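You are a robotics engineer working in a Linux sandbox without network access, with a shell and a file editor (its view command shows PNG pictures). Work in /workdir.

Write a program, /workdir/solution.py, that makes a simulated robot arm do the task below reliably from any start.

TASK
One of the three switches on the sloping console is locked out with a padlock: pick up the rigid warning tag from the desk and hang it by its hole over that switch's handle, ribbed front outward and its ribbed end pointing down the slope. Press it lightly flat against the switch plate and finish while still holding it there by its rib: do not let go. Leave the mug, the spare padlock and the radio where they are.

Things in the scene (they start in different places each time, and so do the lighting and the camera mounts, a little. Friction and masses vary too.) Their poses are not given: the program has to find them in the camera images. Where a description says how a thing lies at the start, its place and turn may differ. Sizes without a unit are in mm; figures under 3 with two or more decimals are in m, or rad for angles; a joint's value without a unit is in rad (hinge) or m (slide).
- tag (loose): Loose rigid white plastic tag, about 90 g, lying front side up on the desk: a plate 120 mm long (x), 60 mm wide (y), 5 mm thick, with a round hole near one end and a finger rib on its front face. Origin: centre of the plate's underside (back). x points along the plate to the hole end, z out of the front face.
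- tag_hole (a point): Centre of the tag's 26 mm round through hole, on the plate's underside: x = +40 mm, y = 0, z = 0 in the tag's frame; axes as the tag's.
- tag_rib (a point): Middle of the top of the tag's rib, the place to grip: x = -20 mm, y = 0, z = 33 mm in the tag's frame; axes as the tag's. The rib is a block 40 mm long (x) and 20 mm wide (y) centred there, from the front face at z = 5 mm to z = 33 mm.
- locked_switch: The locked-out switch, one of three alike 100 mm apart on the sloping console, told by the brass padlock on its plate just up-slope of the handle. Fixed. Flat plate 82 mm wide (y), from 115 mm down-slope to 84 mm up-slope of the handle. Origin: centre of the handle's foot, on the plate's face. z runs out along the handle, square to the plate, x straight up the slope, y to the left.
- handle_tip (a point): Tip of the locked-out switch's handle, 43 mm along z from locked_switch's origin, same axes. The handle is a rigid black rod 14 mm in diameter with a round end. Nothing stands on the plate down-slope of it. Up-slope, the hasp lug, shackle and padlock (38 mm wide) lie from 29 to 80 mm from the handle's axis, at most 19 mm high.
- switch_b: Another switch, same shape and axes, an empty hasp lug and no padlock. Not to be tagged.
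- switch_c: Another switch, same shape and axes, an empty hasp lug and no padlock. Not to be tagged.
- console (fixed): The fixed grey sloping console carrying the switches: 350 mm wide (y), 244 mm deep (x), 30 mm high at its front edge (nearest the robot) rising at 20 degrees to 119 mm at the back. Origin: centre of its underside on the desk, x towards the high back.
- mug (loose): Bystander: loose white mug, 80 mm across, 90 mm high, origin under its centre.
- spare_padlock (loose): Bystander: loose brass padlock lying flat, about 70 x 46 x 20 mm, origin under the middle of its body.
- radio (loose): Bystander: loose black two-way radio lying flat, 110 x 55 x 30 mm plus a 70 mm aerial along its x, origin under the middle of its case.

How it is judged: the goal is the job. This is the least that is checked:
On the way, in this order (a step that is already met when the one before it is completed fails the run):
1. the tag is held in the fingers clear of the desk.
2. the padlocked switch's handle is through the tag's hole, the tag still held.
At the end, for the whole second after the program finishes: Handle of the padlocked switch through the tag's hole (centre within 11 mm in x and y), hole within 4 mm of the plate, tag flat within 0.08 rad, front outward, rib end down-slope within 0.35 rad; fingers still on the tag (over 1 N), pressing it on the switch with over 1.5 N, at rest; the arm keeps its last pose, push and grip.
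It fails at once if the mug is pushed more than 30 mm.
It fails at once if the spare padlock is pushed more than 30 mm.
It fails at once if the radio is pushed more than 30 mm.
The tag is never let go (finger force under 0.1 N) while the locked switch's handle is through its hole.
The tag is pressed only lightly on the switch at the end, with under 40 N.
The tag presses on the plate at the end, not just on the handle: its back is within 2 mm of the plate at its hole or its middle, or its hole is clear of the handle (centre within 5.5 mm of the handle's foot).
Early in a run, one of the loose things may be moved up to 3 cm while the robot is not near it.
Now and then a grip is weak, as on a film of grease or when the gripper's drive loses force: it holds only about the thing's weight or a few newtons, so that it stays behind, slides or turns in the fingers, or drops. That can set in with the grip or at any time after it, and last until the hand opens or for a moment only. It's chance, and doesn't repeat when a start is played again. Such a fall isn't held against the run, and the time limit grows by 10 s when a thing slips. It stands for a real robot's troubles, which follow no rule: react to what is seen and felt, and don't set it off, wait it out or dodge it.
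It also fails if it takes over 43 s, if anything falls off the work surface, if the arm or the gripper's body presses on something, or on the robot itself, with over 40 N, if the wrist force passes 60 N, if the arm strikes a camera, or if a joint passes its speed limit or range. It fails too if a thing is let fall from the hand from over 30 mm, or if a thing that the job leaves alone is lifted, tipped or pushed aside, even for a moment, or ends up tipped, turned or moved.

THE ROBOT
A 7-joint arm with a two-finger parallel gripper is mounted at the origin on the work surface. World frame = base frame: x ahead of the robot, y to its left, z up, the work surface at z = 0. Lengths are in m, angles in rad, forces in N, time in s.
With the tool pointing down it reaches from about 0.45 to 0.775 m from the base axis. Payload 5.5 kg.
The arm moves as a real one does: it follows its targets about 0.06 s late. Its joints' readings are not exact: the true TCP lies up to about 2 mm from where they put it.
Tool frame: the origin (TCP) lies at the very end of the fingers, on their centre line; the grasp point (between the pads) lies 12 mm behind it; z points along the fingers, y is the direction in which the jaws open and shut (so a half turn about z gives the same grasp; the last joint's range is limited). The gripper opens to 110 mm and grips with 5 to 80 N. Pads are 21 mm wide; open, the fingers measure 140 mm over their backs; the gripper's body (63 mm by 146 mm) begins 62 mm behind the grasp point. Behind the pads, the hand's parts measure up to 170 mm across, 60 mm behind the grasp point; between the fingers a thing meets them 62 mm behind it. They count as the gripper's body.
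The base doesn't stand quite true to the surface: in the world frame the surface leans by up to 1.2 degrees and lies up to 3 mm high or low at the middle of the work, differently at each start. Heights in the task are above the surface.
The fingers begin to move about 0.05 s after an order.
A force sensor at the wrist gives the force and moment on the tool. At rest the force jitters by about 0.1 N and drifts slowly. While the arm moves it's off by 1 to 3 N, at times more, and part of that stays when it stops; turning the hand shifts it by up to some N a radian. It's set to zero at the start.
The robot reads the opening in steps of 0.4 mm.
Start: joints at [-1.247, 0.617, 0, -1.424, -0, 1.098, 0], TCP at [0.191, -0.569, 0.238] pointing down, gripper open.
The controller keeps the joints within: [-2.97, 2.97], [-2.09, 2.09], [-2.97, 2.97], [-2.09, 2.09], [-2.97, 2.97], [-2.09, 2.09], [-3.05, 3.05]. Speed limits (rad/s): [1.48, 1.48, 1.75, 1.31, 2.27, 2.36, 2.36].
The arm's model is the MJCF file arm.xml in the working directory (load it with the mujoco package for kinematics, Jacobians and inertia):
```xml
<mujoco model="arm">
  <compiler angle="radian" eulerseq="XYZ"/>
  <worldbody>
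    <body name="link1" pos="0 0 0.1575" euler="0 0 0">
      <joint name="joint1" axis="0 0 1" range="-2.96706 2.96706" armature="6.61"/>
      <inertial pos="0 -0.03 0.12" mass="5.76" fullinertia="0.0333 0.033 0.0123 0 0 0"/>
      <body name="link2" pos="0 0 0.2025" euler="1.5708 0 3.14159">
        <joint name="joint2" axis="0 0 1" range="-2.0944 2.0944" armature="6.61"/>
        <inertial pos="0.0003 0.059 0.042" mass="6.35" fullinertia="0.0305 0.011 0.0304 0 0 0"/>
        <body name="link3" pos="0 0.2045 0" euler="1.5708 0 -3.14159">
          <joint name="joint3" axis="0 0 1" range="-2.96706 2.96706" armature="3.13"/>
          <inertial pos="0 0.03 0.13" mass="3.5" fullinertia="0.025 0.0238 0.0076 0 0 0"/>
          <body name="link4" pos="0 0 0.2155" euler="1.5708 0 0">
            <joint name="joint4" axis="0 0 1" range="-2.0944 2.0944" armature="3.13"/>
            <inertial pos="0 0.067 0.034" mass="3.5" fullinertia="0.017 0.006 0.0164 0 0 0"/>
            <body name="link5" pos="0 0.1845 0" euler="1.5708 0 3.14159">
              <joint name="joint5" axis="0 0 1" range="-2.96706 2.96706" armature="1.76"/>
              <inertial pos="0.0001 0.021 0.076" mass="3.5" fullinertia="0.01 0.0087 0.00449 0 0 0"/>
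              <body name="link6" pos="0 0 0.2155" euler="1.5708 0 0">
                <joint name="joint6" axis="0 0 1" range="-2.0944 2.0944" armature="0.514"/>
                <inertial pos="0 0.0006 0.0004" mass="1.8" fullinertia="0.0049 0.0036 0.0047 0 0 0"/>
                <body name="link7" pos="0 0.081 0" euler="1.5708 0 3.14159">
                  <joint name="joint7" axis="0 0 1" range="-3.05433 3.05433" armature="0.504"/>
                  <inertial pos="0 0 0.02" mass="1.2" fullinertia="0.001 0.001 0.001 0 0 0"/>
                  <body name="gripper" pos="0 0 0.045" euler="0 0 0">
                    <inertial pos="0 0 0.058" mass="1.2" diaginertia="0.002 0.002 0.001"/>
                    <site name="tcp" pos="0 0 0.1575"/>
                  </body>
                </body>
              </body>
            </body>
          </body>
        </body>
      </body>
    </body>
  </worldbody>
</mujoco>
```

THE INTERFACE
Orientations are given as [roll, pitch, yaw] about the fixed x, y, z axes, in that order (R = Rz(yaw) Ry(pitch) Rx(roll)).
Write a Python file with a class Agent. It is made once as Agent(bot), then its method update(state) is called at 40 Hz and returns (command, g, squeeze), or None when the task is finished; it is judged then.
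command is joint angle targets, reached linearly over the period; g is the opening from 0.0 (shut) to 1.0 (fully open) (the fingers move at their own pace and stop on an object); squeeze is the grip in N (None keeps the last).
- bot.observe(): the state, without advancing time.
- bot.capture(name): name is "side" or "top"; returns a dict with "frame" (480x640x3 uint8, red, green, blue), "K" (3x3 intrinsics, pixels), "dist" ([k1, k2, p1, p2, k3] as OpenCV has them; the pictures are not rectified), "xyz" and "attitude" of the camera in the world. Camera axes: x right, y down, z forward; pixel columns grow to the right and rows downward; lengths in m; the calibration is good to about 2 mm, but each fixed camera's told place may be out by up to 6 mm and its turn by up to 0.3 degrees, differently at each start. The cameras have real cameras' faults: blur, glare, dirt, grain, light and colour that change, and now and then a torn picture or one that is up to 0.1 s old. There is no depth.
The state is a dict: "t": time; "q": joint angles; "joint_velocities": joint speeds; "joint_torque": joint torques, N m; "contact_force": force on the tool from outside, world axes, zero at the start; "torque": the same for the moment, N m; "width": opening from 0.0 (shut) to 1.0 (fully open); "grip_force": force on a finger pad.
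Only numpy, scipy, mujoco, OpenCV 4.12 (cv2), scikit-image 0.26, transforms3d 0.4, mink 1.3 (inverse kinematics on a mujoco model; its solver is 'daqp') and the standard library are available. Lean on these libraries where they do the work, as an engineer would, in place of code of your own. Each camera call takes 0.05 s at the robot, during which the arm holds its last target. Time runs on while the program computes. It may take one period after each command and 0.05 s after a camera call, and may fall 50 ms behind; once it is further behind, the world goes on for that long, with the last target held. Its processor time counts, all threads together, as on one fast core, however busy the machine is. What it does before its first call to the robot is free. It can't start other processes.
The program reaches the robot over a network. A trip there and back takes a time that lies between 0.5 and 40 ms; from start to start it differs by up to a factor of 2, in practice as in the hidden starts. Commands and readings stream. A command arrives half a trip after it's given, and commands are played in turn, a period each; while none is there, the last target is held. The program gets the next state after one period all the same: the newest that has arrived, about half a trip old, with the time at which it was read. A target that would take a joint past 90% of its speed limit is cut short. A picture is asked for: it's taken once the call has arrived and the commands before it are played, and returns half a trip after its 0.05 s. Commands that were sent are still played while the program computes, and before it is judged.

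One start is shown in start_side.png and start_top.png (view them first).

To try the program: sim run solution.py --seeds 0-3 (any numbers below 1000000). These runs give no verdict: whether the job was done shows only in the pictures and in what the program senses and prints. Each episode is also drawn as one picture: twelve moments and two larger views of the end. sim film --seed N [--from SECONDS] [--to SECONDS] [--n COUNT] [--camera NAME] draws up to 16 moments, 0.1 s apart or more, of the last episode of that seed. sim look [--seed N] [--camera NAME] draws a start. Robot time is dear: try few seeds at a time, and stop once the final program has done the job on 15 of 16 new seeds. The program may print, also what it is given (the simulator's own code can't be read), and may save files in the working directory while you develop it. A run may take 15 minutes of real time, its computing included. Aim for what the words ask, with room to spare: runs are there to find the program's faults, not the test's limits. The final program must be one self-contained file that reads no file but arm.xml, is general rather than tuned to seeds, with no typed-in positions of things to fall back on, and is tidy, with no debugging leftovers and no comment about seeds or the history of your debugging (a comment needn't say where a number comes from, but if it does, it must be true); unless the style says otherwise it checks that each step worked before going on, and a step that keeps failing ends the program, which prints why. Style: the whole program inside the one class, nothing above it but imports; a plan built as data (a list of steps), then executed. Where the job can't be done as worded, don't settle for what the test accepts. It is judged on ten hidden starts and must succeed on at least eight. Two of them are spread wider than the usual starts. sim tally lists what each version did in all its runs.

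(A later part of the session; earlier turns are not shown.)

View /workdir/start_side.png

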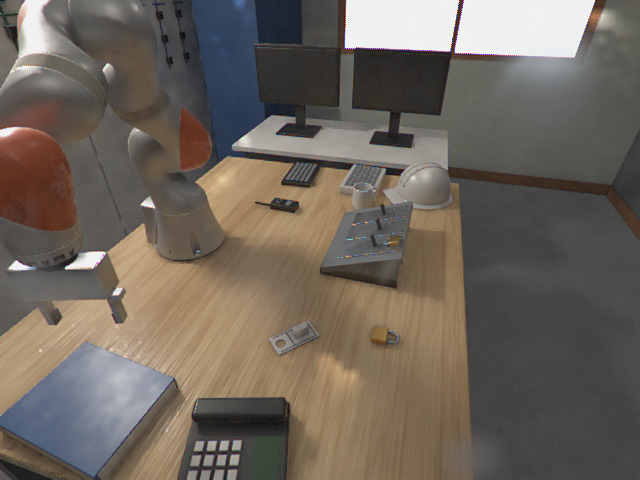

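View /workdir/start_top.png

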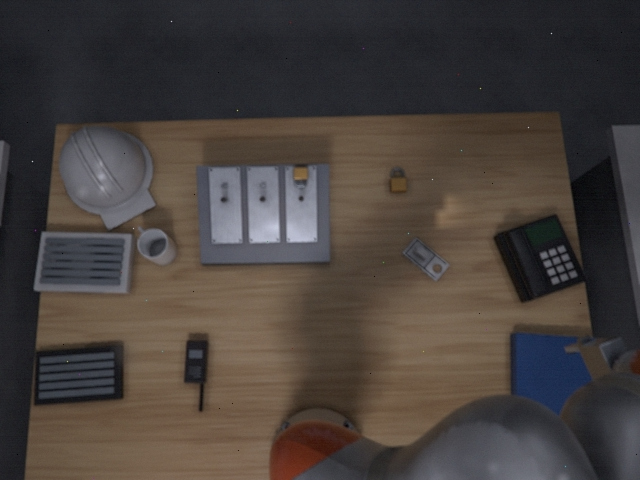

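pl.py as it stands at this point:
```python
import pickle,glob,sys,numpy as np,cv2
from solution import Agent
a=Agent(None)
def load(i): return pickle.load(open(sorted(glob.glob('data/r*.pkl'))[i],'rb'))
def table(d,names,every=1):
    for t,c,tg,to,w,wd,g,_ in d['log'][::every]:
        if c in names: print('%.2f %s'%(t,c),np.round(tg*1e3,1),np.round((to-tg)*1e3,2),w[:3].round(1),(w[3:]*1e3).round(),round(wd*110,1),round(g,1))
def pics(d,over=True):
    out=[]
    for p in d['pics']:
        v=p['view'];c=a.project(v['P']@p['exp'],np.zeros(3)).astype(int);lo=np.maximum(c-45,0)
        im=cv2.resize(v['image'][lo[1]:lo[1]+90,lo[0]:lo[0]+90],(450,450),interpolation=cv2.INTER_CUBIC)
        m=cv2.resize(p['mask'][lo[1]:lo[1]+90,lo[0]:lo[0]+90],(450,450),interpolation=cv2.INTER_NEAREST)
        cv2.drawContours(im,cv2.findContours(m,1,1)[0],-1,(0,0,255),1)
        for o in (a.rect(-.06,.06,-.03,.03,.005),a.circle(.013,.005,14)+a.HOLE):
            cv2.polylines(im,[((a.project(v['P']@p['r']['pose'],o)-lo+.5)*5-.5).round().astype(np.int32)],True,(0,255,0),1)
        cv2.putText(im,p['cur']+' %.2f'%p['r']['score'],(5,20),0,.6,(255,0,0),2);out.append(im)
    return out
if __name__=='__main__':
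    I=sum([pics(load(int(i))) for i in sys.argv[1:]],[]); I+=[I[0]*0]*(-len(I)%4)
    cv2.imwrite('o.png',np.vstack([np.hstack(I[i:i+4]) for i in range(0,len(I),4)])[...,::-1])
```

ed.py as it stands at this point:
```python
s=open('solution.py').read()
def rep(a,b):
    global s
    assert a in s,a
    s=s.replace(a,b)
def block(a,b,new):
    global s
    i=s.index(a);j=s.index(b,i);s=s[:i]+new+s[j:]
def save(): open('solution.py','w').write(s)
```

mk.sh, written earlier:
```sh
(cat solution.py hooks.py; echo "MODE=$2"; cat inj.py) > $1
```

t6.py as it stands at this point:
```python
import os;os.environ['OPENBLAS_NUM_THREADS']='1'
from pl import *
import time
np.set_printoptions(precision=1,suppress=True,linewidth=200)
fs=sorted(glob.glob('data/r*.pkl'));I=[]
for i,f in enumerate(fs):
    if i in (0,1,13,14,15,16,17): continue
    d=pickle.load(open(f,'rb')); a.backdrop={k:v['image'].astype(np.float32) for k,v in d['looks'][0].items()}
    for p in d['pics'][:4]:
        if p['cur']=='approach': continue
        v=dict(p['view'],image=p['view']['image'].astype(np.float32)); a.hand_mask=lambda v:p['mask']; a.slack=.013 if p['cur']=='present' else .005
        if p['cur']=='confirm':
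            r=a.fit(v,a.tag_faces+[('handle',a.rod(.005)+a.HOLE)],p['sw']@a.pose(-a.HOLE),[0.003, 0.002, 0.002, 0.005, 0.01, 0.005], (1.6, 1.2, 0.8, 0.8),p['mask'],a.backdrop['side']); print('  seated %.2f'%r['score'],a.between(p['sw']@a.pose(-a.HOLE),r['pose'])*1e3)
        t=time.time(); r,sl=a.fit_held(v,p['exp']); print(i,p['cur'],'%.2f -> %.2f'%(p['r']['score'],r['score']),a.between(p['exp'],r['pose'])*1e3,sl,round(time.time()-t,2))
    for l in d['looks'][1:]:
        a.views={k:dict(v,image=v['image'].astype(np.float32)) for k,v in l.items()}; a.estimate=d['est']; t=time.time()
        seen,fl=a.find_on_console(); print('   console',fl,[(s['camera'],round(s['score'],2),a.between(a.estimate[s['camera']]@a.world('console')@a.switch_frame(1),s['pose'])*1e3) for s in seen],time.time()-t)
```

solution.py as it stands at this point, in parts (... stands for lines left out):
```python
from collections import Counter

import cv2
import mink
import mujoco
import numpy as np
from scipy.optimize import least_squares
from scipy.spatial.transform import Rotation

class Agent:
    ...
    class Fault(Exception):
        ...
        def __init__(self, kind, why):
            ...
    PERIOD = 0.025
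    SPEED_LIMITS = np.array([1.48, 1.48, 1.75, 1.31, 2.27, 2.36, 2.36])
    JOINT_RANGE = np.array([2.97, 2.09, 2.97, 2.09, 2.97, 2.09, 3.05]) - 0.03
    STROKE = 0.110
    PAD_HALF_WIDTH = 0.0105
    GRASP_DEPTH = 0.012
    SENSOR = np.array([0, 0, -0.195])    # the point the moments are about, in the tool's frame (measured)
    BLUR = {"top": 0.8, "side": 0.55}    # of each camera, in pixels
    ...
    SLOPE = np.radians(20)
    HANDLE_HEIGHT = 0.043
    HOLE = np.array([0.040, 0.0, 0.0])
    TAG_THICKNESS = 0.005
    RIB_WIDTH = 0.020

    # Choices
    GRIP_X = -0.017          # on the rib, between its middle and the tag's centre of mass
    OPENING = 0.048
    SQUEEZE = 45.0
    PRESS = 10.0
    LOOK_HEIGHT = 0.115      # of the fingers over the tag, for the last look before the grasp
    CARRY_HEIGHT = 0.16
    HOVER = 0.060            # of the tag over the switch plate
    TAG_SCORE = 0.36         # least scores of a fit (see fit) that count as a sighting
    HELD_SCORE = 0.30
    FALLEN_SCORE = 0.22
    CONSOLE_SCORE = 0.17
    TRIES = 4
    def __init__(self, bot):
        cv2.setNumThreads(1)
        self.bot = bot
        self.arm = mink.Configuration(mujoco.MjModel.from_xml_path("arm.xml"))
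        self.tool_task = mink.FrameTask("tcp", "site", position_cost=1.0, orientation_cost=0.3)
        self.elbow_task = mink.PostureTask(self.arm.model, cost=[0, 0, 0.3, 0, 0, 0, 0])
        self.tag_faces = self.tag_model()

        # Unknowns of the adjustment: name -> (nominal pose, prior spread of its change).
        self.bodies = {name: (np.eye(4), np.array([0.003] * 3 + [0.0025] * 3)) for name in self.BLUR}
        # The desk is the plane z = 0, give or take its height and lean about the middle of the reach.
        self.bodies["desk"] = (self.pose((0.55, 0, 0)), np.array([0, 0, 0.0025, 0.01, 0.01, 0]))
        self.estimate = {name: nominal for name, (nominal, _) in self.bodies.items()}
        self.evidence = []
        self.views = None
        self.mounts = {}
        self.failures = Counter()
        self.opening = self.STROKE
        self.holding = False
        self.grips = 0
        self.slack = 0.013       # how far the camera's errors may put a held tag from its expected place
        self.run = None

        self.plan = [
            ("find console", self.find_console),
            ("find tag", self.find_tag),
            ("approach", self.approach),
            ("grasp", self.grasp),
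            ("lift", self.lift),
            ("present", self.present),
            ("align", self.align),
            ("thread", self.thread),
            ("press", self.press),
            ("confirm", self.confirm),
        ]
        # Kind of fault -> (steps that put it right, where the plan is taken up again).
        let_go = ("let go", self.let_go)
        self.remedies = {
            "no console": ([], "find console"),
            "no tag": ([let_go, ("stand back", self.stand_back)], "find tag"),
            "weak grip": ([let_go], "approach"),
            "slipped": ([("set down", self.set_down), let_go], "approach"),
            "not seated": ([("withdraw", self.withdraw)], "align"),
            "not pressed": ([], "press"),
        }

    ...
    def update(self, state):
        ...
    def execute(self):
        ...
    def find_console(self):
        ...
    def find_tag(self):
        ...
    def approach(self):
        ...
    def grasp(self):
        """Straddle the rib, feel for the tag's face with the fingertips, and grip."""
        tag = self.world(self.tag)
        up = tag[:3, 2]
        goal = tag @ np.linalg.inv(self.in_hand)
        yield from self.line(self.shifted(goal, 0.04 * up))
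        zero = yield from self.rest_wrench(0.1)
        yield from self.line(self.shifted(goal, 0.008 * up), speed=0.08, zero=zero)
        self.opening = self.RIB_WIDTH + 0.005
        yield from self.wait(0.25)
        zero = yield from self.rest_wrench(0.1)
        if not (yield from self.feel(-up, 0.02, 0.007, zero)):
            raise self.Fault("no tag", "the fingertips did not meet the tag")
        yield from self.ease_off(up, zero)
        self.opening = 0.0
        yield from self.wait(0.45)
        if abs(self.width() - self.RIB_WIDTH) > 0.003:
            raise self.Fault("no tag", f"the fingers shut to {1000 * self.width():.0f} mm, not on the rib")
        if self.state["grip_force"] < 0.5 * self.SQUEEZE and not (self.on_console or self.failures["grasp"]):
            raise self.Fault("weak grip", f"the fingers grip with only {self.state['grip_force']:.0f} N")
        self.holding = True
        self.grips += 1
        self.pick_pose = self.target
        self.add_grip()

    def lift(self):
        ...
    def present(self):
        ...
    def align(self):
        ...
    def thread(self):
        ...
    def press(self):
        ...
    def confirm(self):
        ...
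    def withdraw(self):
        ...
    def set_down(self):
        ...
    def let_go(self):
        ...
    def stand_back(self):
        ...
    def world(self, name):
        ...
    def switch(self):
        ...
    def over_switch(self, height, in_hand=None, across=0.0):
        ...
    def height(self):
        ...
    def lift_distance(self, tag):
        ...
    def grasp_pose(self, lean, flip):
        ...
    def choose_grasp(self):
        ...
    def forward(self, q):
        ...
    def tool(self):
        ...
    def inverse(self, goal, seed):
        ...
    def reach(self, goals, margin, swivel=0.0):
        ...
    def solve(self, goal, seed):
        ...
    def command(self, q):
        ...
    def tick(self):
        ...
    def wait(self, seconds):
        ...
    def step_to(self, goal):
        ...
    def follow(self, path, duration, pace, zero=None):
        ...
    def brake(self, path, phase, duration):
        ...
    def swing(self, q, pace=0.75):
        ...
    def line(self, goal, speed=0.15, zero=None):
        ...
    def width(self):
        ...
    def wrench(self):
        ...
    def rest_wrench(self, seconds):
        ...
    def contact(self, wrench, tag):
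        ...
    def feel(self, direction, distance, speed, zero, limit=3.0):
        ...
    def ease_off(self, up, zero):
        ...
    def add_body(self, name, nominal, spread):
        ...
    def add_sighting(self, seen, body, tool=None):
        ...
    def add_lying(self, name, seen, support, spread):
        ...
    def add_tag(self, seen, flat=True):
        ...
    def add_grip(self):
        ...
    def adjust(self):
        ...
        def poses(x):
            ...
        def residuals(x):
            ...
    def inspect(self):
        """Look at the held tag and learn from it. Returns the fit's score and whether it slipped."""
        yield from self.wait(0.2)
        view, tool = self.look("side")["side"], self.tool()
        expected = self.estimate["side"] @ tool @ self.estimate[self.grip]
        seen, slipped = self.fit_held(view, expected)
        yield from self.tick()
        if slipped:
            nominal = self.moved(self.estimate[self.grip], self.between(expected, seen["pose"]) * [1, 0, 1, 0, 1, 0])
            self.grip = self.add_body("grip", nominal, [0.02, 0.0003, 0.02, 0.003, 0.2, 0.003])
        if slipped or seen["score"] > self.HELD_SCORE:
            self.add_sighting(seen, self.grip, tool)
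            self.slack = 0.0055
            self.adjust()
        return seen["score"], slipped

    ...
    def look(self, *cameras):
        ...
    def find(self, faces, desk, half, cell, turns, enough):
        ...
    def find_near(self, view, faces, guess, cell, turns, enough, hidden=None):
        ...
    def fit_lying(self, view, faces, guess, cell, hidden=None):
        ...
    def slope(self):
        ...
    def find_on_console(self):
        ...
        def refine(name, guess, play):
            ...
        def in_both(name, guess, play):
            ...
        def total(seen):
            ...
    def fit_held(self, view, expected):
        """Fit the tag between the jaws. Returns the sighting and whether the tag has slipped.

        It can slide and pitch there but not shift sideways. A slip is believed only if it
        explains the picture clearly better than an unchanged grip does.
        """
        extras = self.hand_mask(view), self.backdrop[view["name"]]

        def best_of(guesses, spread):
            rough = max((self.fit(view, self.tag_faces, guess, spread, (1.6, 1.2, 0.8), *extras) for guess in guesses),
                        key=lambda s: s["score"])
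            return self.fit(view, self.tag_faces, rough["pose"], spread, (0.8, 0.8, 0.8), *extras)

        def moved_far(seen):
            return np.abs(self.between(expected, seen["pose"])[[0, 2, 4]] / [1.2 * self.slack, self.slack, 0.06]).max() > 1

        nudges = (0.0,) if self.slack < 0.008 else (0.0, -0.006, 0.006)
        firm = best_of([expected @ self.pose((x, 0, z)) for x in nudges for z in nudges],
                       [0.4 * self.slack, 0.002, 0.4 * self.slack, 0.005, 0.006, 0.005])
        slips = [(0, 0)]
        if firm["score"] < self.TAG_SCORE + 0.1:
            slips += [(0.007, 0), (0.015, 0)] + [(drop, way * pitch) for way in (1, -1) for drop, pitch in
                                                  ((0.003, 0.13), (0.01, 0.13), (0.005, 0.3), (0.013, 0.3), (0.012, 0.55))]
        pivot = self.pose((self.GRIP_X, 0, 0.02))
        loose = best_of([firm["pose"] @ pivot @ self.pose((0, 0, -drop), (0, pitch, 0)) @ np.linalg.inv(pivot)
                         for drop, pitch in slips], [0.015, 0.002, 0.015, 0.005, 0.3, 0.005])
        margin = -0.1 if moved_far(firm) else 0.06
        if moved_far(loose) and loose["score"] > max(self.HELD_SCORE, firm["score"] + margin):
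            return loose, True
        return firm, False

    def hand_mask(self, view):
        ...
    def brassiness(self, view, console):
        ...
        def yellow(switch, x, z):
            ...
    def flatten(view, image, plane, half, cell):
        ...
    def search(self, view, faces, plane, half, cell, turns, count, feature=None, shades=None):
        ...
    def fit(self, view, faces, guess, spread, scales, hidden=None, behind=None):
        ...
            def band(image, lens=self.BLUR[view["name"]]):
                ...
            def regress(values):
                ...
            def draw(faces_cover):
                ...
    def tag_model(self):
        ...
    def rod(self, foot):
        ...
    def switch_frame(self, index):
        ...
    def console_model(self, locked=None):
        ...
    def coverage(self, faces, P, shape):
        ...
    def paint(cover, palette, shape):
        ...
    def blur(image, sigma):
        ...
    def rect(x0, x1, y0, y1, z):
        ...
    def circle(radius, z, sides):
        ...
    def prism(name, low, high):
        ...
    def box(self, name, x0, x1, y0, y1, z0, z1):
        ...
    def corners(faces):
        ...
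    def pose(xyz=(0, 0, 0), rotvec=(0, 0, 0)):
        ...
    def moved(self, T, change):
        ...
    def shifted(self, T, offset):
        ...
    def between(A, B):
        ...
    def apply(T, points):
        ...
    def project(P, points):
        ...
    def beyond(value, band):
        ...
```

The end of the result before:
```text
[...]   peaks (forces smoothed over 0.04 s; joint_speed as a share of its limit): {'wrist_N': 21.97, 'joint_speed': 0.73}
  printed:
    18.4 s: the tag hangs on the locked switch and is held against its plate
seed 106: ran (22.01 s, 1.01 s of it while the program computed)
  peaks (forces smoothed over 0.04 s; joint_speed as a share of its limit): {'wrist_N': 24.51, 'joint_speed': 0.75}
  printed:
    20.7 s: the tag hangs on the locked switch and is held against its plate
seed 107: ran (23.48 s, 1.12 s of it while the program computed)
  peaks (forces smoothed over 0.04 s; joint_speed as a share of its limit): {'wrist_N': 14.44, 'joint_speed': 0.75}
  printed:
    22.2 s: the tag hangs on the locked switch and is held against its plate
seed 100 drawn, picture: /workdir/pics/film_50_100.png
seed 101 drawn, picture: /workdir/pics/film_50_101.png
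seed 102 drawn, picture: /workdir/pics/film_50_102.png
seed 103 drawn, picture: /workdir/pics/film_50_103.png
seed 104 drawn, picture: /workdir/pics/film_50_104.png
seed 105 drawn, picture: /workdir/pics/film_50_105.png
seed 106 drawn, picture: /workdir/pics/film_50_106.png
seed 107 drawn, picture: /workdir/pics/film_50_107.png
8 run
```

```bash
cd /workdir; (cat solution.py hooks.py; cat <<'E'
Logged=Agent
class Agent(Logged):
    def set_down(s):
        raise s.Fault('stop','test ends')
        yield
E
) > dev.py; sim run dev.py --seeds 100,103; python3 pl.py -2 -1
```

View /workdir/o.png

```text
seed 100: ran (21.81 s, 1.57 s of it while the program computed)
  peaks (forces smoothed over 0.04 s; joint_speed as a share of its limit): {'wrist_N': 12.52, 'joint_speed': 0.74}
  printed:
    relook 0.57 [ 0.2  0.2  0.  -0.  -0.   2.7]
    present held score 0.55 [-5.1 -4.  -1.4  1.1  4.3 -2.5] 
    align held score 0.35 [-0.5 -0.5  0.7 -0.7  1.9 -1. ] 
    seat vs plan [-0.1 -0.  -0.6 -0.1  0.4  0.1] F,cop [ 0.2 -2.  10.6] [-19.4  19.3] lean 25 sw 1
    seated 0.00
    confirm held score 0.14 [-1.7 -0.5  0.2 -1.2  3.8 -1. ] 
    The last picture is unclear; the tag is seated by feel alone
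    20.5 s: the tag hangs on the locked switch and is held against its plate
    find console@0.0 find tag@0.0 approach@0.9 grasp@2.3 lift@7.0 present@8.2 align@10.4 thread@13.0 press@15.3 confirm@19.6
seed 103: ran (11.56 s, 1.32 s of it while the program computed)
  peaks (forces smoothed over 0.04 s; joint_speed as a share of its limit): {'wrist_N': 8.27, 'joint_speed': 0.74}
  printed:
    relook 0.46 [-16.5   5.7   0.   -0.    0.    3.3]
    present held score 0.60 [-3.8 -2.6 16.   8.4 21.6 -4.3] SLIP
    10.2 s, present: the tag has slipped in the fingers
    10.2 s, set down: test ends
    Giving up at 'set down': test ends
    find console@0.0 find tag@0.0 approach@1.1 grasp@3.7 lift@7.2 present@8.5 set down@10.2
seed 100 drawn, picture: /workdir/pics/film_52_100.png
seed 103 drawn, picture: /workdir/pics/film_52_103.png
2 run
```

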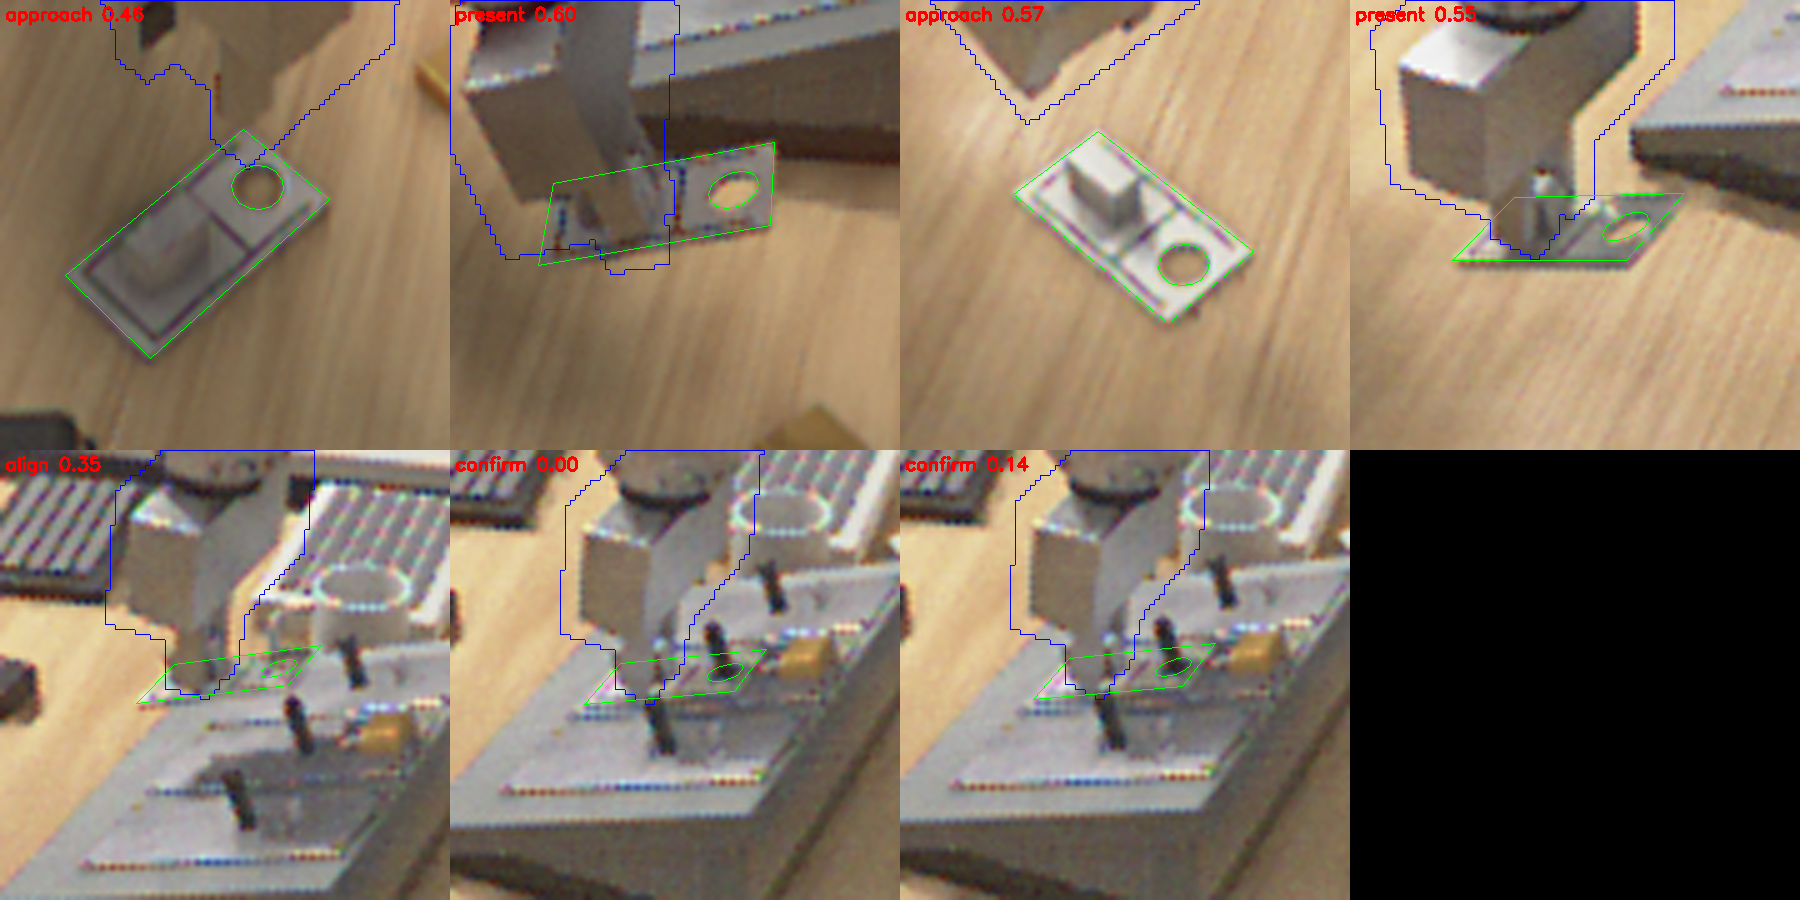

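```bash
cd /workdir; python3 - <<'E'
from ed import *
rep("        self.slack = 0.013       # how far the camera's errors may put a held tag from its expected place\n","        self.calibrated = False  # whether the side camera has seen the tag held firmly yet\n")
rep("            self.slack = 0.0055\n","            self.calibrated |= not slipped\n")
block("        def moved_far(seen):","        slips = [(0, 0)]",'''        def moved_far(seen):
            along, _, up, _, pitch, _ = self.between(expected, seen["pose"])
            return abs(pitch) > 0.06 or max(abs(along) - 0.001, -up) > slack

        # Until it is calibrated, the camera's own error can put the tag well off its expected place.
        slack = 0.0055 if self.calibrated else 0.018
        nudges = [(0, 0)] if self.calibrated else [(x, z) for x in (0, -0.007, 0.007) for z in (0, -0.006, 0.006, -0.012, 0.012)]
        firm = best_of([expected @ self.pose((x, 0, z)) for x, z in nudges],
                       [0.4 * slack, 0.002, 0.4 * slack, 0.005, 0.006, 0.005])
''')
rep("        nudges = [(0, 0)] if self.calibrated else [(x, z) for x in (0, -0.007, 0.007) for z in (0, -0.006, 0.006, -0.012, 0.012)]\n","""        nudges = [(0, 0)] if self.calibrated else product((0, -0.007, 0.007), (0, -0.006, 0.006, -0.012, 0.012))
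""")
rep("from collections import Counter\n","from collections import Counter\nfrom itertools import product\n")
save()
E
cat > t8.py <<'E'
import os;os.environ['OPENBLAS_NUM_THREADS']='1'
from pl import *
np.set_printoptions(precision=1,suppress=True,linewidth=200)
d=load(-2)
class B:
    def capture(s,n):
        v=d['looks'][0][n]; K,R,t=cv2.decomposeProjectionMatrix(v['P'])[:3]
        from scipy.spatial.transform import Rotation
        return dict(frame=v['image'],K=K/K[2,2],dist=np.zeros(5),xyz=t[:3,0]/t[3,0],attitude=Rotation.from_matrix(R.T).as_euler('xyz'))
class A(Agent):
    def add_sighting(s,seen,b,tool=None): print(b,seen['camera'],round(seen['score'],2),seen['pose'][:3,3]*1e3,np.sqrt(np.diag(seen['cov']))*1e3); super().add_sighting(seen,b,tool)
b=A(B()); list(b.find_console()); list(b.find_tag())
for e in (b.estimate,d['est']):
  for k in ('top','side'): print(k,[(a.apply(e[k],np.array(p))-p)*1e3 for p in ([.5,-.4,0],[.55,.1,.1])])
  print('desk',a.between(a.pose((.55,0,0)),e['desk'])*1e3)
  for k in e:
    if 'tag' in k or 'grip' in k: print(k,(e['desk']@e[k])[:3,3]*1e3 if 'tag' in k else e[k][:3,3]*1e3)
table(d,['grasp'],6)
E
python3 t8.py; sed -i "s/a.slack=.013 if p\['cur'\]=='present' else .005/a.calibrated=p['cur']!='present'/; s/if i in (0,1,13,14,15,16,17)/if i in (0,1,13,14,15,16,17)/; s/d\['looks'\]\[1:\]/[]/; s/if p\['cur'\]=='approach'/if p['cur']!='present'/" t6.py; python3 t6.py
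```

```text
console top 0.53 [577.8 158.7  -7.7] [0.2 0.2 0.5 2.2 2.9 0.8]
console side 0.36 [567.7 151.5   5.4] [0.4 1.8 1.3 2.1 3.1 2.1]
tag 4 top 0.61 [ 592.3 -360.6   -9.8] [ 0.2  0.2  0.6 10.3 11.1  6.2]
tag 4 side 0.53 [ 581.  -357.4   -8.5] [0.4 0.4 0.8 6.6 5.6 5.1]
top [array([ 6. , -1.1, -4. ]), array([ 5.4, -0.9, -4.4])]
side [array([-4.8,  0.8,  0.6]), array([-5.1,  0.7,  1.2])]
desk [ 0.   0.  -3.8  9.  -8.3  0. ]
tag 4 [ 586.3 -359.6   -6.8]
top [array([ 5.9, -1.8, -7.2]), array([ 5.4, -1.7, -7.5])]
side [array([-4.7, -0.3, -2.2]), array([-5.1, -0.3, -1.7])]
desk [ 0.   0.  -0.7  8.2 -8.   0. ]
tag 4 [ 586.4 -358.9   -3.4]
tag 5 [ 572.9 -369.8   -3.6]
grip 6 [-18.   -0.    5.5]
grip 7 [-12.7  -0.   -9.5]
3.72 grasp [ 563.3 -386.6  111.1] [0.1 0.  1.7] [-0.2 -0.3  0.9] [-45.  17.  -8.] 47.9 0.0
3.87 grasp [ 563.4 -386.5   99. ] [ 0.1 -0.2  7.9] [-0.6 -0.2  1.3] [-10.  17. -16.] 47.9 0.0
4.02 grasp [ 563.6 -386.3   78.9] [ 0.  -0.2 11.4] [-0.5 -0.5  0. ] [-20.  19.  -5.] 47.9 0.0
4.17 grasp [ 563.8 -386.1   57.6] [-0.1 -0.1 11.1] [-0.2 -0.4  0.6] [-15.   7.  -7.] 47.9 0.0
4.32 grasp [ 563.9 -386.    42.2] [-0.1  0.   7. ] [-0.5 -0.  -1.2] [-12.  24.  -0.] 47.9 0.0
4.47 grasp [ 563.9 -385.9   37.8] [-0.1  0.1  0.7] [-0.1  0.1 -1.6] [-22.  18.   4.] 47.9 0.0
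4.62 grasp [ 563.9 -385.9   37.8] [-0.   0.  -0.1] [-0.3  0.1 -0.2] [-16.  16.  -2.] 47.9 0.0
4.77 grasp [ 563.9 -385.9   35.9] [ 0.  -0.   1.7] [-0.2 -0.1  0.4] [-18.  16.  -2.] 47.9 0.0
4.92 grasp [ 564.  -385.8   27.4] [ 0.1 -0.1  5.3] [-0.8 -0.6  0.6] [-26.  19.   2.] 47.9 0.0
5.07 grasp [ 564.1 -385.7   16.1] [-0.  -0.1  6.1] [-0.7 -0.6  0. ] [-24.  19.  10.] 47.9 0.0
5.22 grasp [ 564.2 -385.6    7.6] [-0.1 -0.   3.8] [ 0.4  0.5 -0.6] [-15.  20.  -3.] 47.9 0.0
5.37 grasp [ 564.2 -385.6    5.8] [-0.1  0.1  0.1] [-0.7  0.1 -0.8] [-17.  38.   0.] 47.9 0.0
5.52 grasp [ 564.2 -385.6    5.8] [-0.  0. -0.] [-0.1 -0.1 -0.2] [-28.   3.   2.] 28.3 0.1
5.67 grasp [ 564.2 -385.6    5.8] [ 0. -0. -0.] [-0.3  0.  -0.4] [-29.  -4.   7.] 25.3 0.1
5.82 grasp [ 564.2 -385.6    5.6] [ 0.  -0.   0.2] [-0.3 -0.1 -0.3] [-38.  -3.  -4.] 24.9 0.1
5.97 grasp [ 564.2 -385.6    4.5] [ 0.  -0.   0.6] [-0.2  0.1  0.3] [-27.   1.  -4.] 24.9 0.1
6.12 grasp [ 564.2 -385.6    3.5] [ 0.  -0.   0.6] [-0.2 -0.1  0. ] [-31. -12.  -4.] 24.9 0.1
6.27 grasp [ 564.2 -385.6    2.4] [ 0.  -0.   0.6] [-0.3 -0.1  0.2] [-31. -12.  -2.] 24.9 0.1
6.42 grasp [ 564.2 -385.6    1.8] [ 0.  -0.   0.1] [-1.4  0.9  6.4] [20. 88. -8.] 24.9 3.7
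6.57 grasp [ 564.2 -385.6    1.9] [ 0.1 -0.1  0.1] [-0.9  0.6  3.7] [ 39. 113.  -5.] 24.9 1.9
6.72 grasp [ 564.2 -385.6    2. ] [ 0.1 -0.   0.1] [-0.5  0.2  2. ] [-15.  37.  -1.] 24.9 1.0
6.87 grasp [ 564.2 -385.6    2. ] [ 0.1 -0.1  0.1] [-0.3  0.1  1.9] [-41. -53.   9.] 19.6 44.9
7.02 grasp [ 564.2 -385.6    2. ] [ 0.1 -0.1  0.1] [-0.3  0.2  2. ] [-32. -41.  11.] 19.6 44.9
7.17 grasp [ 564.2 -385.6    2. ] [ 0.1 -0.1  0.1] [-0.3  0.1  2. ] [-31. -42.   4.] 19.6 44.9
2 present 0.41 -> 0.60 [ 1.   0.2 -3.  -0.7  0.5  6.1] False 1.01
3 present 0.37 -> 0.37 [ 4.8 -2.9  3.4 -4.9  3.4 -1. ] False 1.79
4 present 0.52 -> 0.60 [ 5.5  0.3  1.  -1.3  6.1 -0.4] False 1.03
5 present 0.45 -> 0.55 [-3.9  0.4 -1.5 -0.7  8.1  0. ] False 0.87
6 present 0.47 -> 0.58 [-0.6 -1.3  3.7  3.4  2.6 -1.2] False 0.8
7 present 0.42 -> 0.46 [ 2.2 -0.9  1.2 -0.9  8.3 -3.6] False 1.05
8 present 0.30 -> 0.44 [ 2.4 -1.  -0.4  1.5  1.8  3.3] False 1.45
9 present 0.33 -> 0.45 [-11.1  -1.4  -2.8   3.2   7.2   0.1] False 1.41
9 present 0.32 -> 0.47 [-9.5 -1.6 -2.1  4.1  8.6 -1.6] False 0.74
10 present 0.57 -> 0.66 [ 5.9 -0.   4.3  0.8 -2.5 -0.9] False 0.97
11 present 0.00 -> 0.50 [-6.  -0.2  6.9  0.9  0.8  1.2] False 0.8
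11 present 0.00 -> 0.47 [-6.7  0.5  6.3  0.3  2.3 -0.8] False 1.14
12 present 0.42 -> 0.60 [ 1.   0.  -2.4  1.8  3.   0.6] False 1.04
18 present 0.43 -> 0.47 [-8.4 -0.8 -4.4  5.1  1.5 -0.8] False 0.91
19 present 0.45 -> 0.45 [-10.8  -1.7  -2.3   2.6   7.6   0.5] False 1.42
20 present 0.59 -> 0.65 [ 4.  -0.7  2.5  0.2  2.8 -3.2] False 1.01
20 present 0.57 -> 0.66 [ 1.2  0.9  0.6  2.1  1.9 -1.8] False 0.7
21 present 0.68 -> 0.67 [ 2.3 -0.6  5.   8.3 -0.8 -0.3] False 0.91
22 present 0.39 -> 0.39 [-6.6 -2.8 -1.9 -0.6  3.4 -2.3] False 1.28
23 present 0.51 -> 0.51 [-6.5  0.4  6.4  0.9  0.7  0.6] False 1.14
23 present 0.42 -> 0.42 [ 2.2 -1.3  1.8 -2.6  7.8 -2.9] False 1.25
24 present 0.67 -> 0.67 [ 2.  -0.3  4.7  8.1 -1.4 -0.3] False 0.93
25 present 0.66 -> 0.66 [ 5.8 -1.4  6.3  4.8  0.3  2.9] False 0.82
26 present 0.60 -> 0.59 [-4.1 -1.7 14.8  4.1  5.8 -4.1] False 0.83
27 present 0.55 -> 0.55 [-5.4 -3.7 -1.6  0.9  3.9 -2.4] False 0.75
```

```bash
cd /workdir; sh mk.sh dev.py "('none',)"; sim run dev.py --seeds 103; python3 pl.py -1
```

View /workdir/o.png

```text
seed 103: ran (21.41 s, 1.72 s of it while the program computed)
  peaks (forces smoothed over 0.04 s; joint_speed as a share of its limit): {'wrist_N': 20.34, 'joint_speed': 0.74}
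  printed:
    relook 0.47 [-16.6   5.8   0.    0.    0.    4.1]
    present held score 0.59 [-4.1 -1.3 14.4  4.1  4.9 -3.1] 
    align held score 0.37 [-0.8  0.8  1.7 -0.7  2.  -0.9] 
    seat vs plan [ 0.   0.1  1.4  0.  -0.6  0.1] F,cop [-2.   0.  10.3] [13.3 -4.6] lean 0 sw 0
    seated 0.38
    20.1 s: the tag hangs on the locked switch and is held against its plate
    find console@0.0 find tag@0.0 approach@1.0 grasp@3.6 lift@7.1 present@8.4 align@10.3 thread@13.4 press@15.7 confirm@19.6
seed 103 drawn, picture: /workdir/pics/film_53_103.png
1 run
```

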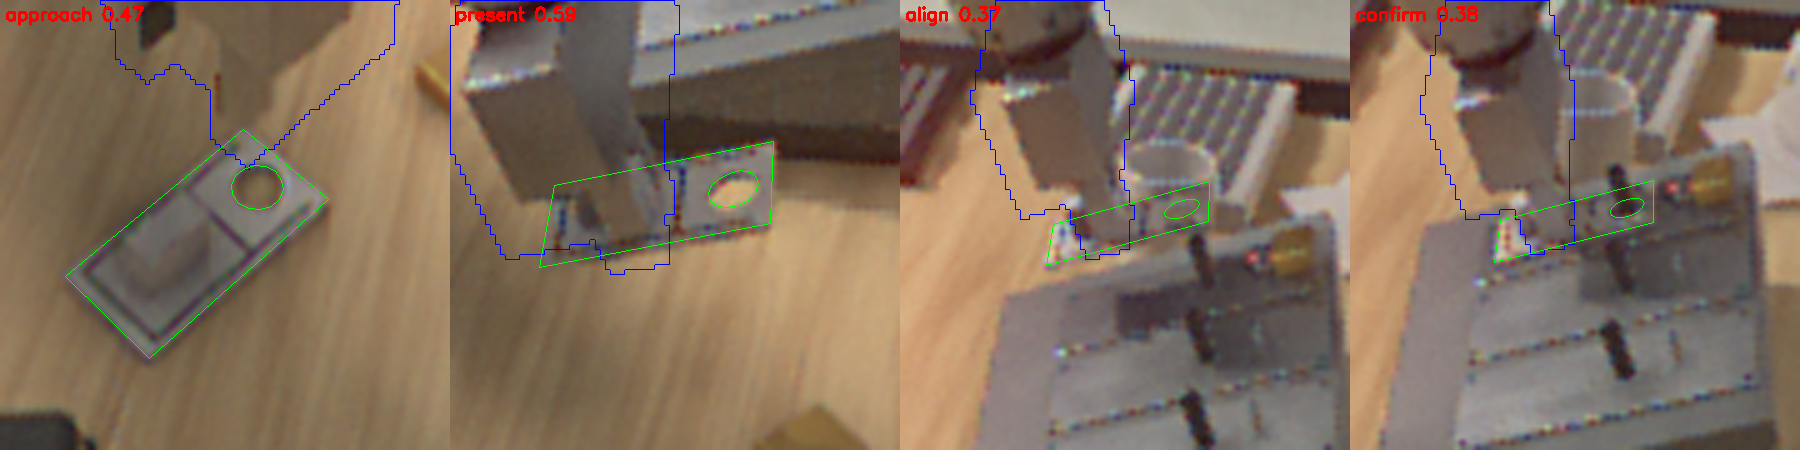

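```bash
cd /workdir; python3 - <<'E'
from ed import *
rep("OPENING = 0.048","OPENING = 0.052")
rep("0.04 * up))","0.036 * up))")
rep("0.008 * up), speed=0.08","0.008 * up), speed=0.05")
save()
E
sim run solution.py --seeds 200-207 | grep -v drawn
```

```text
seed 200: ran (33.66 s, 2.02 s of it while the program computed)
  peaks (forces smoothed over 0.04 s; joint_speed as a share of its limit): {'wrist_N': 23.16, 'joint_speed': 0.73}
  printed:
    10.4 s, present: the tag has slipped in the fingers
    32.3 s: the tag hangs on the locked switch and is held against its plate
seed 201: ran (28.23 s, 1.52 s of it while the program computed)
  peaks (forces smoothed over 0.04 s; joint_speed as a share of its limit): {'wrist_N': 27.24, 'joint_speed': 0.74}
  printed:
    7.3 s, grasp: the fingers grip with only 3 N
    26.9 s: the tag hangs on the locked switch and is held against its plate
seed 202: ran (20.72 s, 1.48 s of it while the program computed)
  peaks (forces smoothed over 0.04 s; joint_speed as a share of its limit): {'wrist_N': 14.99, 'joint_speed': 0.73}
  printed:
    19.4 s: the tag hangs on the locked switch and is held against its plate
seed 203: ran (24.09 s, 1.56 s of it while the program computed)
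  peaks (forces smoothed over 0.04 s; joint_speed as a share of its limit): {'wrist_N': 19.66, 'joint_speed': 0.75}
  printed:
    22.8 s: the tag hangs on the locked switch and is held against its plate
seed 204: ran (22.67 s, 1.86 s of it while the program computed)
  peaks (forces smoothed over 0.04 s; joint_speed as a share of its limit): {'wrist_N': 15.03, 'joint_speed': 0.73}
  printed:
    21.4 s: the tag hangs on the locked switch and is held against its plate
seed 205: ran (21.42 s, 1.46 s of it while the program computed)
  peaks (forces smoothed over 0.04 s; joint_speed as a share of its limit): {'wrist_N': 15.15, 'joint_speed': 0.74}
  printed:
    20.1 s: the tag hangs on the locked switch and is held against its plate
seed 206: ran (28.17 s, 1.93 s of it while the program computed)
  peaks (forces smoothed over 0.04 s; joint_speed as a share of its limit): {'wrist_N': 12.39, 'joint_speed': 0.73}
  printed:
    7.0 s, grasp: the fingers grip with only 6 N
    26.9 s: the tag hangs on the locked switch and is held against its plate
seed 207: ran (20.78 s, 1.9 s of it while the program computed)
  peaks (forces smoothed over 0.04 s; joint_speed as a share of its limit): {'wrist_N': 15.72, 'joint_speed': 0.74}
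  printed:
    19.5 s: the tag hangs on the locked switch and is held against its plate
8 run
```

```bash
cd /workdir; sim run solution.py --seeds 208-215 | grep -v drawn; python3 - <<'E'
import cv2,glob,numpy as np
I=[]
for s in range(200,216):
    im=cv2.imread(sorted(glob.glob('pics/film_*_%d.png'%s))[-1]); c=cv2.resize(im[800:1020,820:1060],(480,440),interpolation=cv2.INTER_CUBIC)
    cv2.putText(c,str(s),(5,25),0,.9,(0,0,255),2); I.append(c)
cv2.imwrite('o.png',np.vstack([np.hstack(I[i:i+4]) for i in range(0,16,4)]))
E
```

View /workdir/o.png

```text
seed 208: ran (22.69 s, 1.93 s of it while the program computed)
  peaks (forces smoothed over 0.04 s; joint_speed as a share of its limit): {'wrist_N': 17.87, 'joint_speed': 0.75}
  printed:
    21.4 s: the tag hangs on the locked switch and is held against its plate
seed 209: ran (20.67 s, 1.65 s of it while the program computed)
  peaks (forces smoothed over 0.04 s; joint_speed as a share of its limit): {'wrist_N': 15.24, 'joint_speed': 0.73}
  printed:
    19.4 s: the tag hangs on the locked switch and is held against its plate
seed 210: ran (22.16 s, 1.62 s of it while the program computed)
  peaks (forces smoothed over 0.04 s; joint_speed as a share of its limit): {'wrist_N': 12.5, 'joint_speed': 0.74}
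  printed:
    20.8 s: the tag hangs on the locked switch and is held against its plate
seed 211: ran (23.87 s, 1.48 s of it while the program computed)
  peaks (forces smoothed over 0.04 s; joint_speed as a share of its limit): {'wrist_N': 18.04, 'joint_speed': 0.74}
  printed:
    22.6 s: the tag hangs on the locked switch and is held against its plate
seed 212: ran (23.97 s, 1.32 s of it while the program computed)
  peaks (forces smoothed over 0.04 s; joint_speed as a share of its limit): {'wrist_N': 25.19, 'joint_speed': 0.75}
  printed:
    22.7 s: the tag hangs on the locked switch and is held against its plate
seed 213: ran (23.07 s, 1.44 s of it while the program computed)
  peaks (forces smoothed over 0.04 s; joint_speed as a share of its limit): {'wrist_N': 18.19, 'joint_speed': 0.74}
  printed:
    21.8 s: the tag hangs on the locked switch and is held against its plate
seed 214: ran (22.67 s, 1.34 s of it while the program computed)
  peaks (forces smoothed over 0.04 s; joint_speed as a share of its limit): {'wrist_N': 18.73, 'joint_speed': 0.74}
  printed:
    21.4 s: the tag hangs on the locked switch and is held against its plate
seed 215: ran (21.85 s, 1.5 s of it while the program computed)
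  peaks (forces smoothed over 0.04 s; joint_speed as a share of its limit): {'wrist_N': 17.29, 'joint_speed': 0.74}
  printed:
    20.5 s: the tag hangs on the locked switch and is held against its plate
8 run
```

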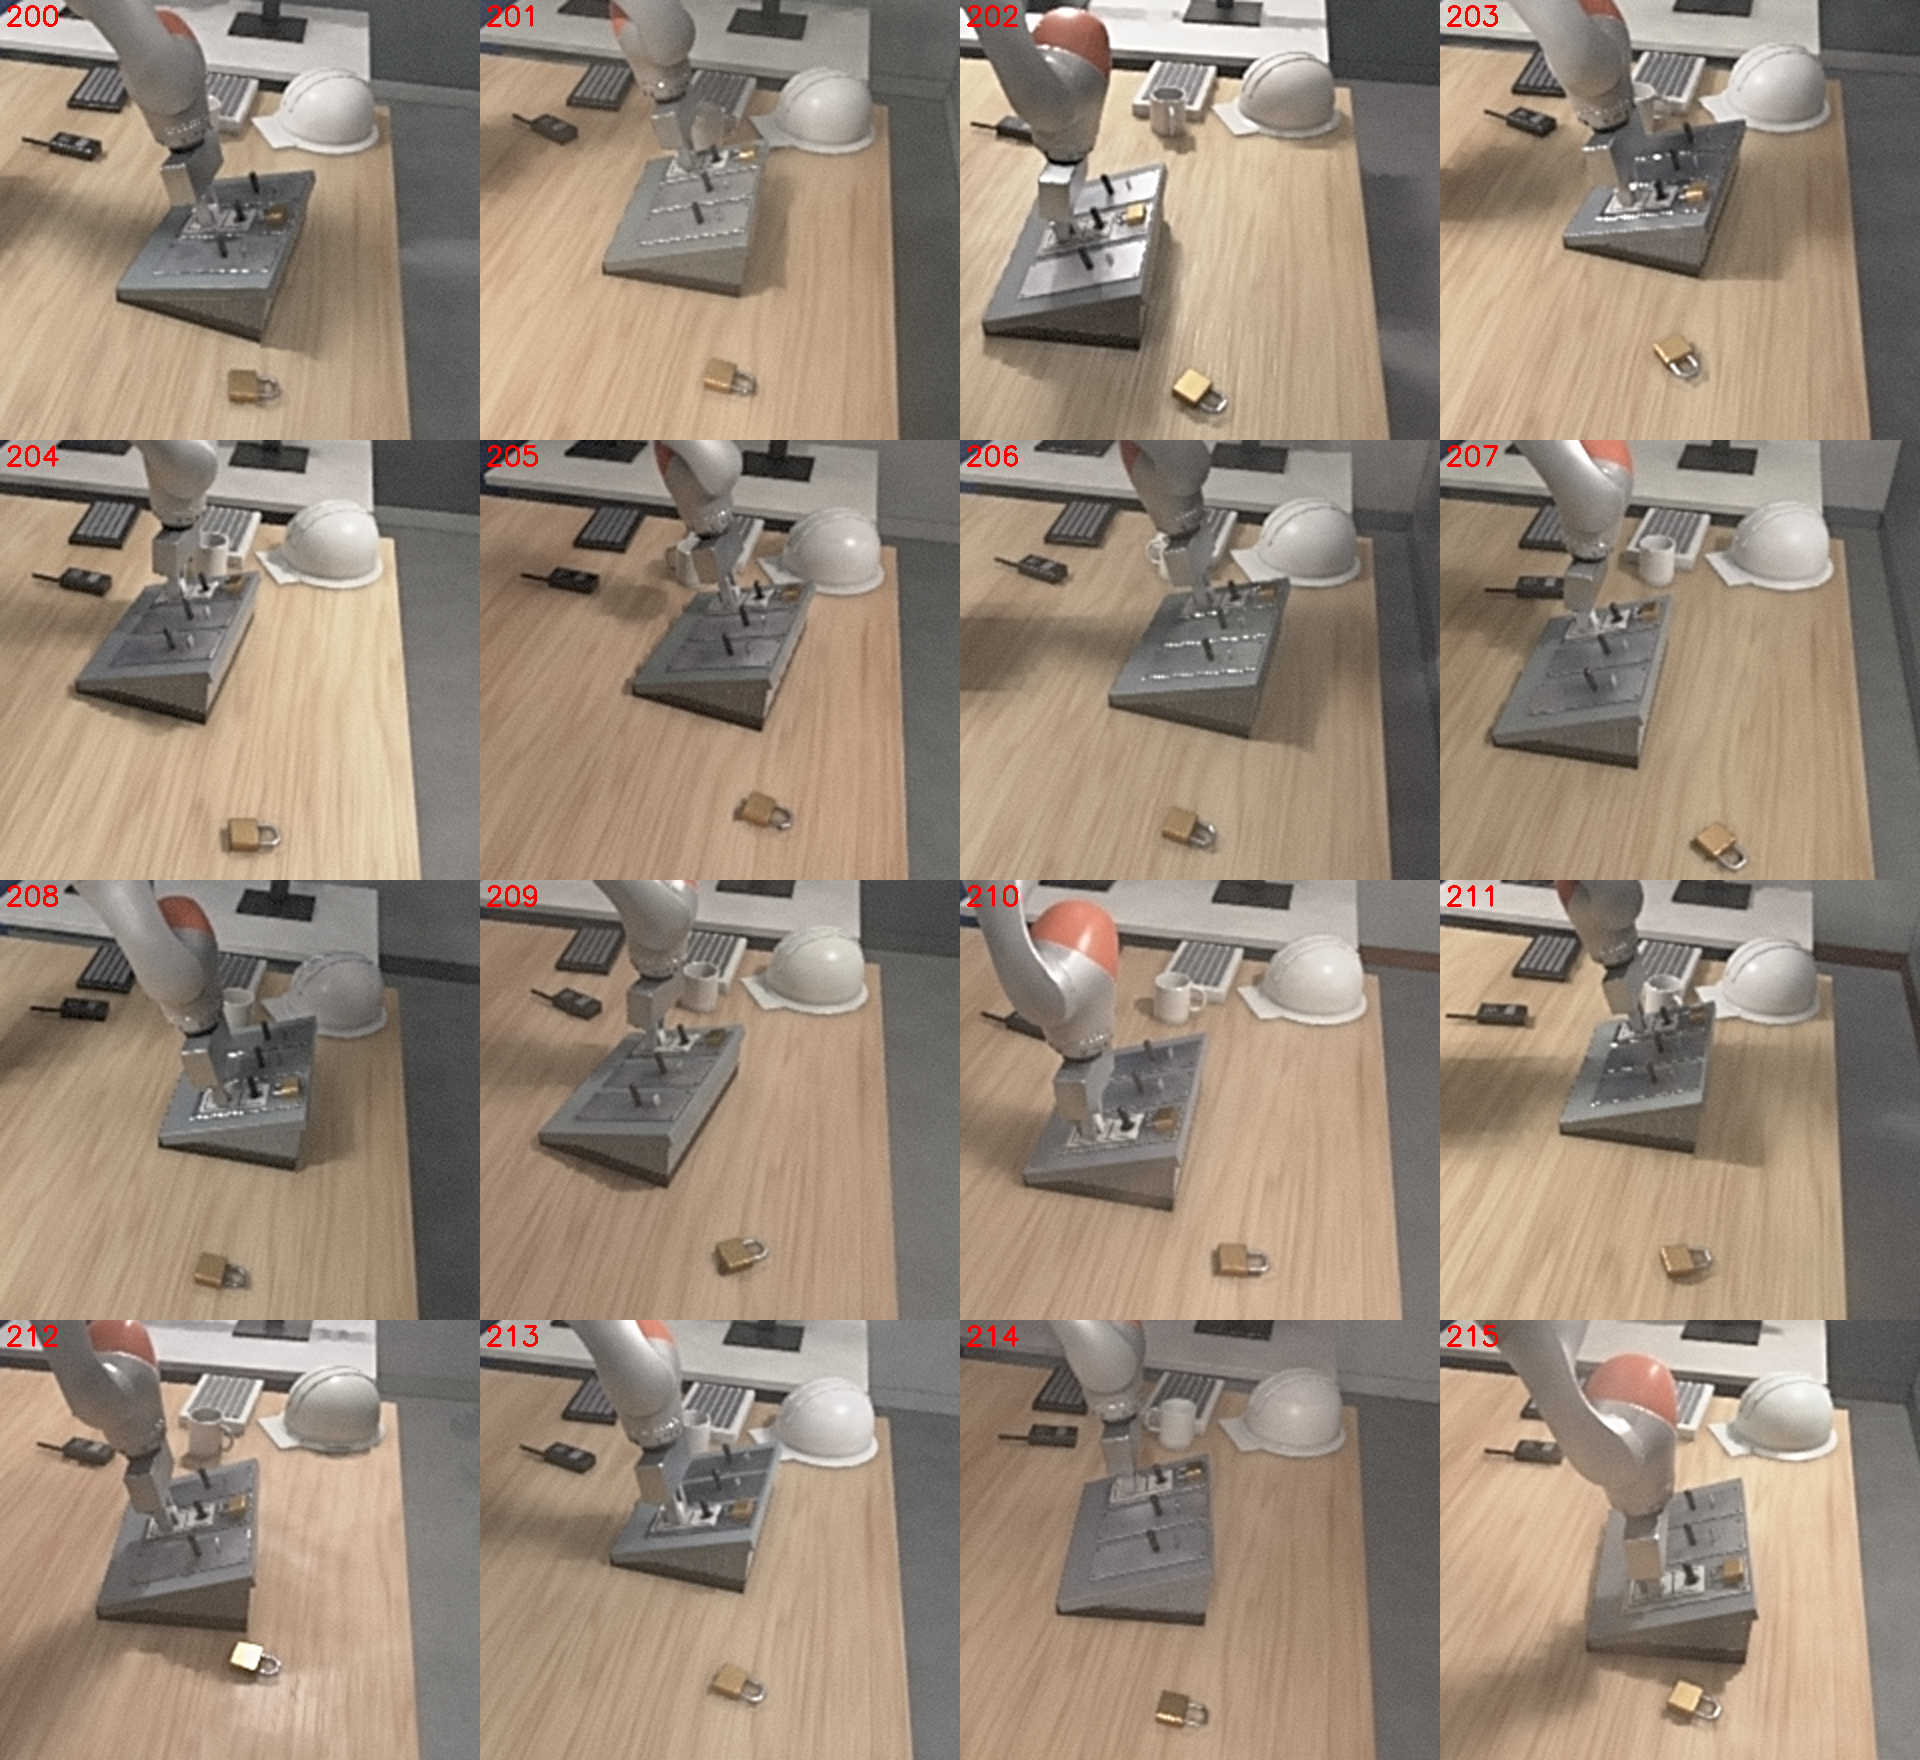

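```bash
cd /workdir; sim tally; mkdir -p scratch; mv d?.py dev.py t?.py v.py vis.py pl.py ed.py inj.py hooks.py grab.py mk.sh *.pkl o.png o2.png out.txt data scratch/; rm -rf __pycache__; ls; grep -n -i "seed\|debug" solution.py
```

```text
versions 1-10: 34 runs
version 11, d2.py: 1 runs, on seeds 8; peak wrist force 9 N, highest fall 0 mm, largest shift of a thing to be left alone 0 mm
version 12, d3.py: 1 runs, on seeds 9; peak wrist force 28 N, highest fall 14 mm, largest shift of a thing to be left alone 0 mm
version 13, d4.py: 1 runs, on seeds 10; peak wrist force 65 N, highest fall 10 mm, largest shift of a thing to be left alone 0 mm
version 14, d5.py: 1 runs, on seeds 12; peak wrist force 13 N, highest fall 0 mm, largest shift of a thing to be left alone 0 mm
version 15, d1.py: 1 runs, on seeds 11; peak wrist force 12 N, highest fall 121 mm, largest shift of a thing to be left alone 0 mm
version 16, d4.py: 1 runs, on seeds 10; peak wrist force 24 N, highest fall 10 mm, largest shift of a thing to be left alone 0 mm
version 17, d5.py: 1 runs, on seeds 12; peak wrist force 15 N, highest fall 4 mm, largest shift of a thing to be left alone 0 mm
version 18, d3.py: 1 runs, on seeds 13; peak wrist force 10 N, highest fall 5 mm, largest shift of a thing to be left alone 0 mm
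version 19, solution.py: 8 runs, on seeds 100-107; peak wrist force 24 N, highest fall 2 mm, largest shift of a thing to be left alone 0 mm
version 20, dev.py: 2 runs, on seeds 100,103; peak wrist force 12 N, highest fall 0 mm, largest shift of a thing to be left alone 0 mm
version 21, dev.py: 1 runs, on seeds 103; peak wrist force 20 N, highest fall 0 mm, largest shift of a thing to be left alone 0 mm
version 22, solution.py as it stands: 16 runs, on seeds 200-215; peak wrist force 27 N, highest fall 2 mm, largest shift of a thing to be left alone 0 mm
arm.xml
pics
scratch
solution.py
start_side.png
start_top.png
417:    def inverse(self, goal, seed):
418:        """Joint angles for a tool pose with the seed's elbow swivel, or None if out of reach."""
419:        self.arm.update(np.array(seed, float))
446:    def solve(self, goal, seed):
447:        q = self.inverse(goal, seed)
```

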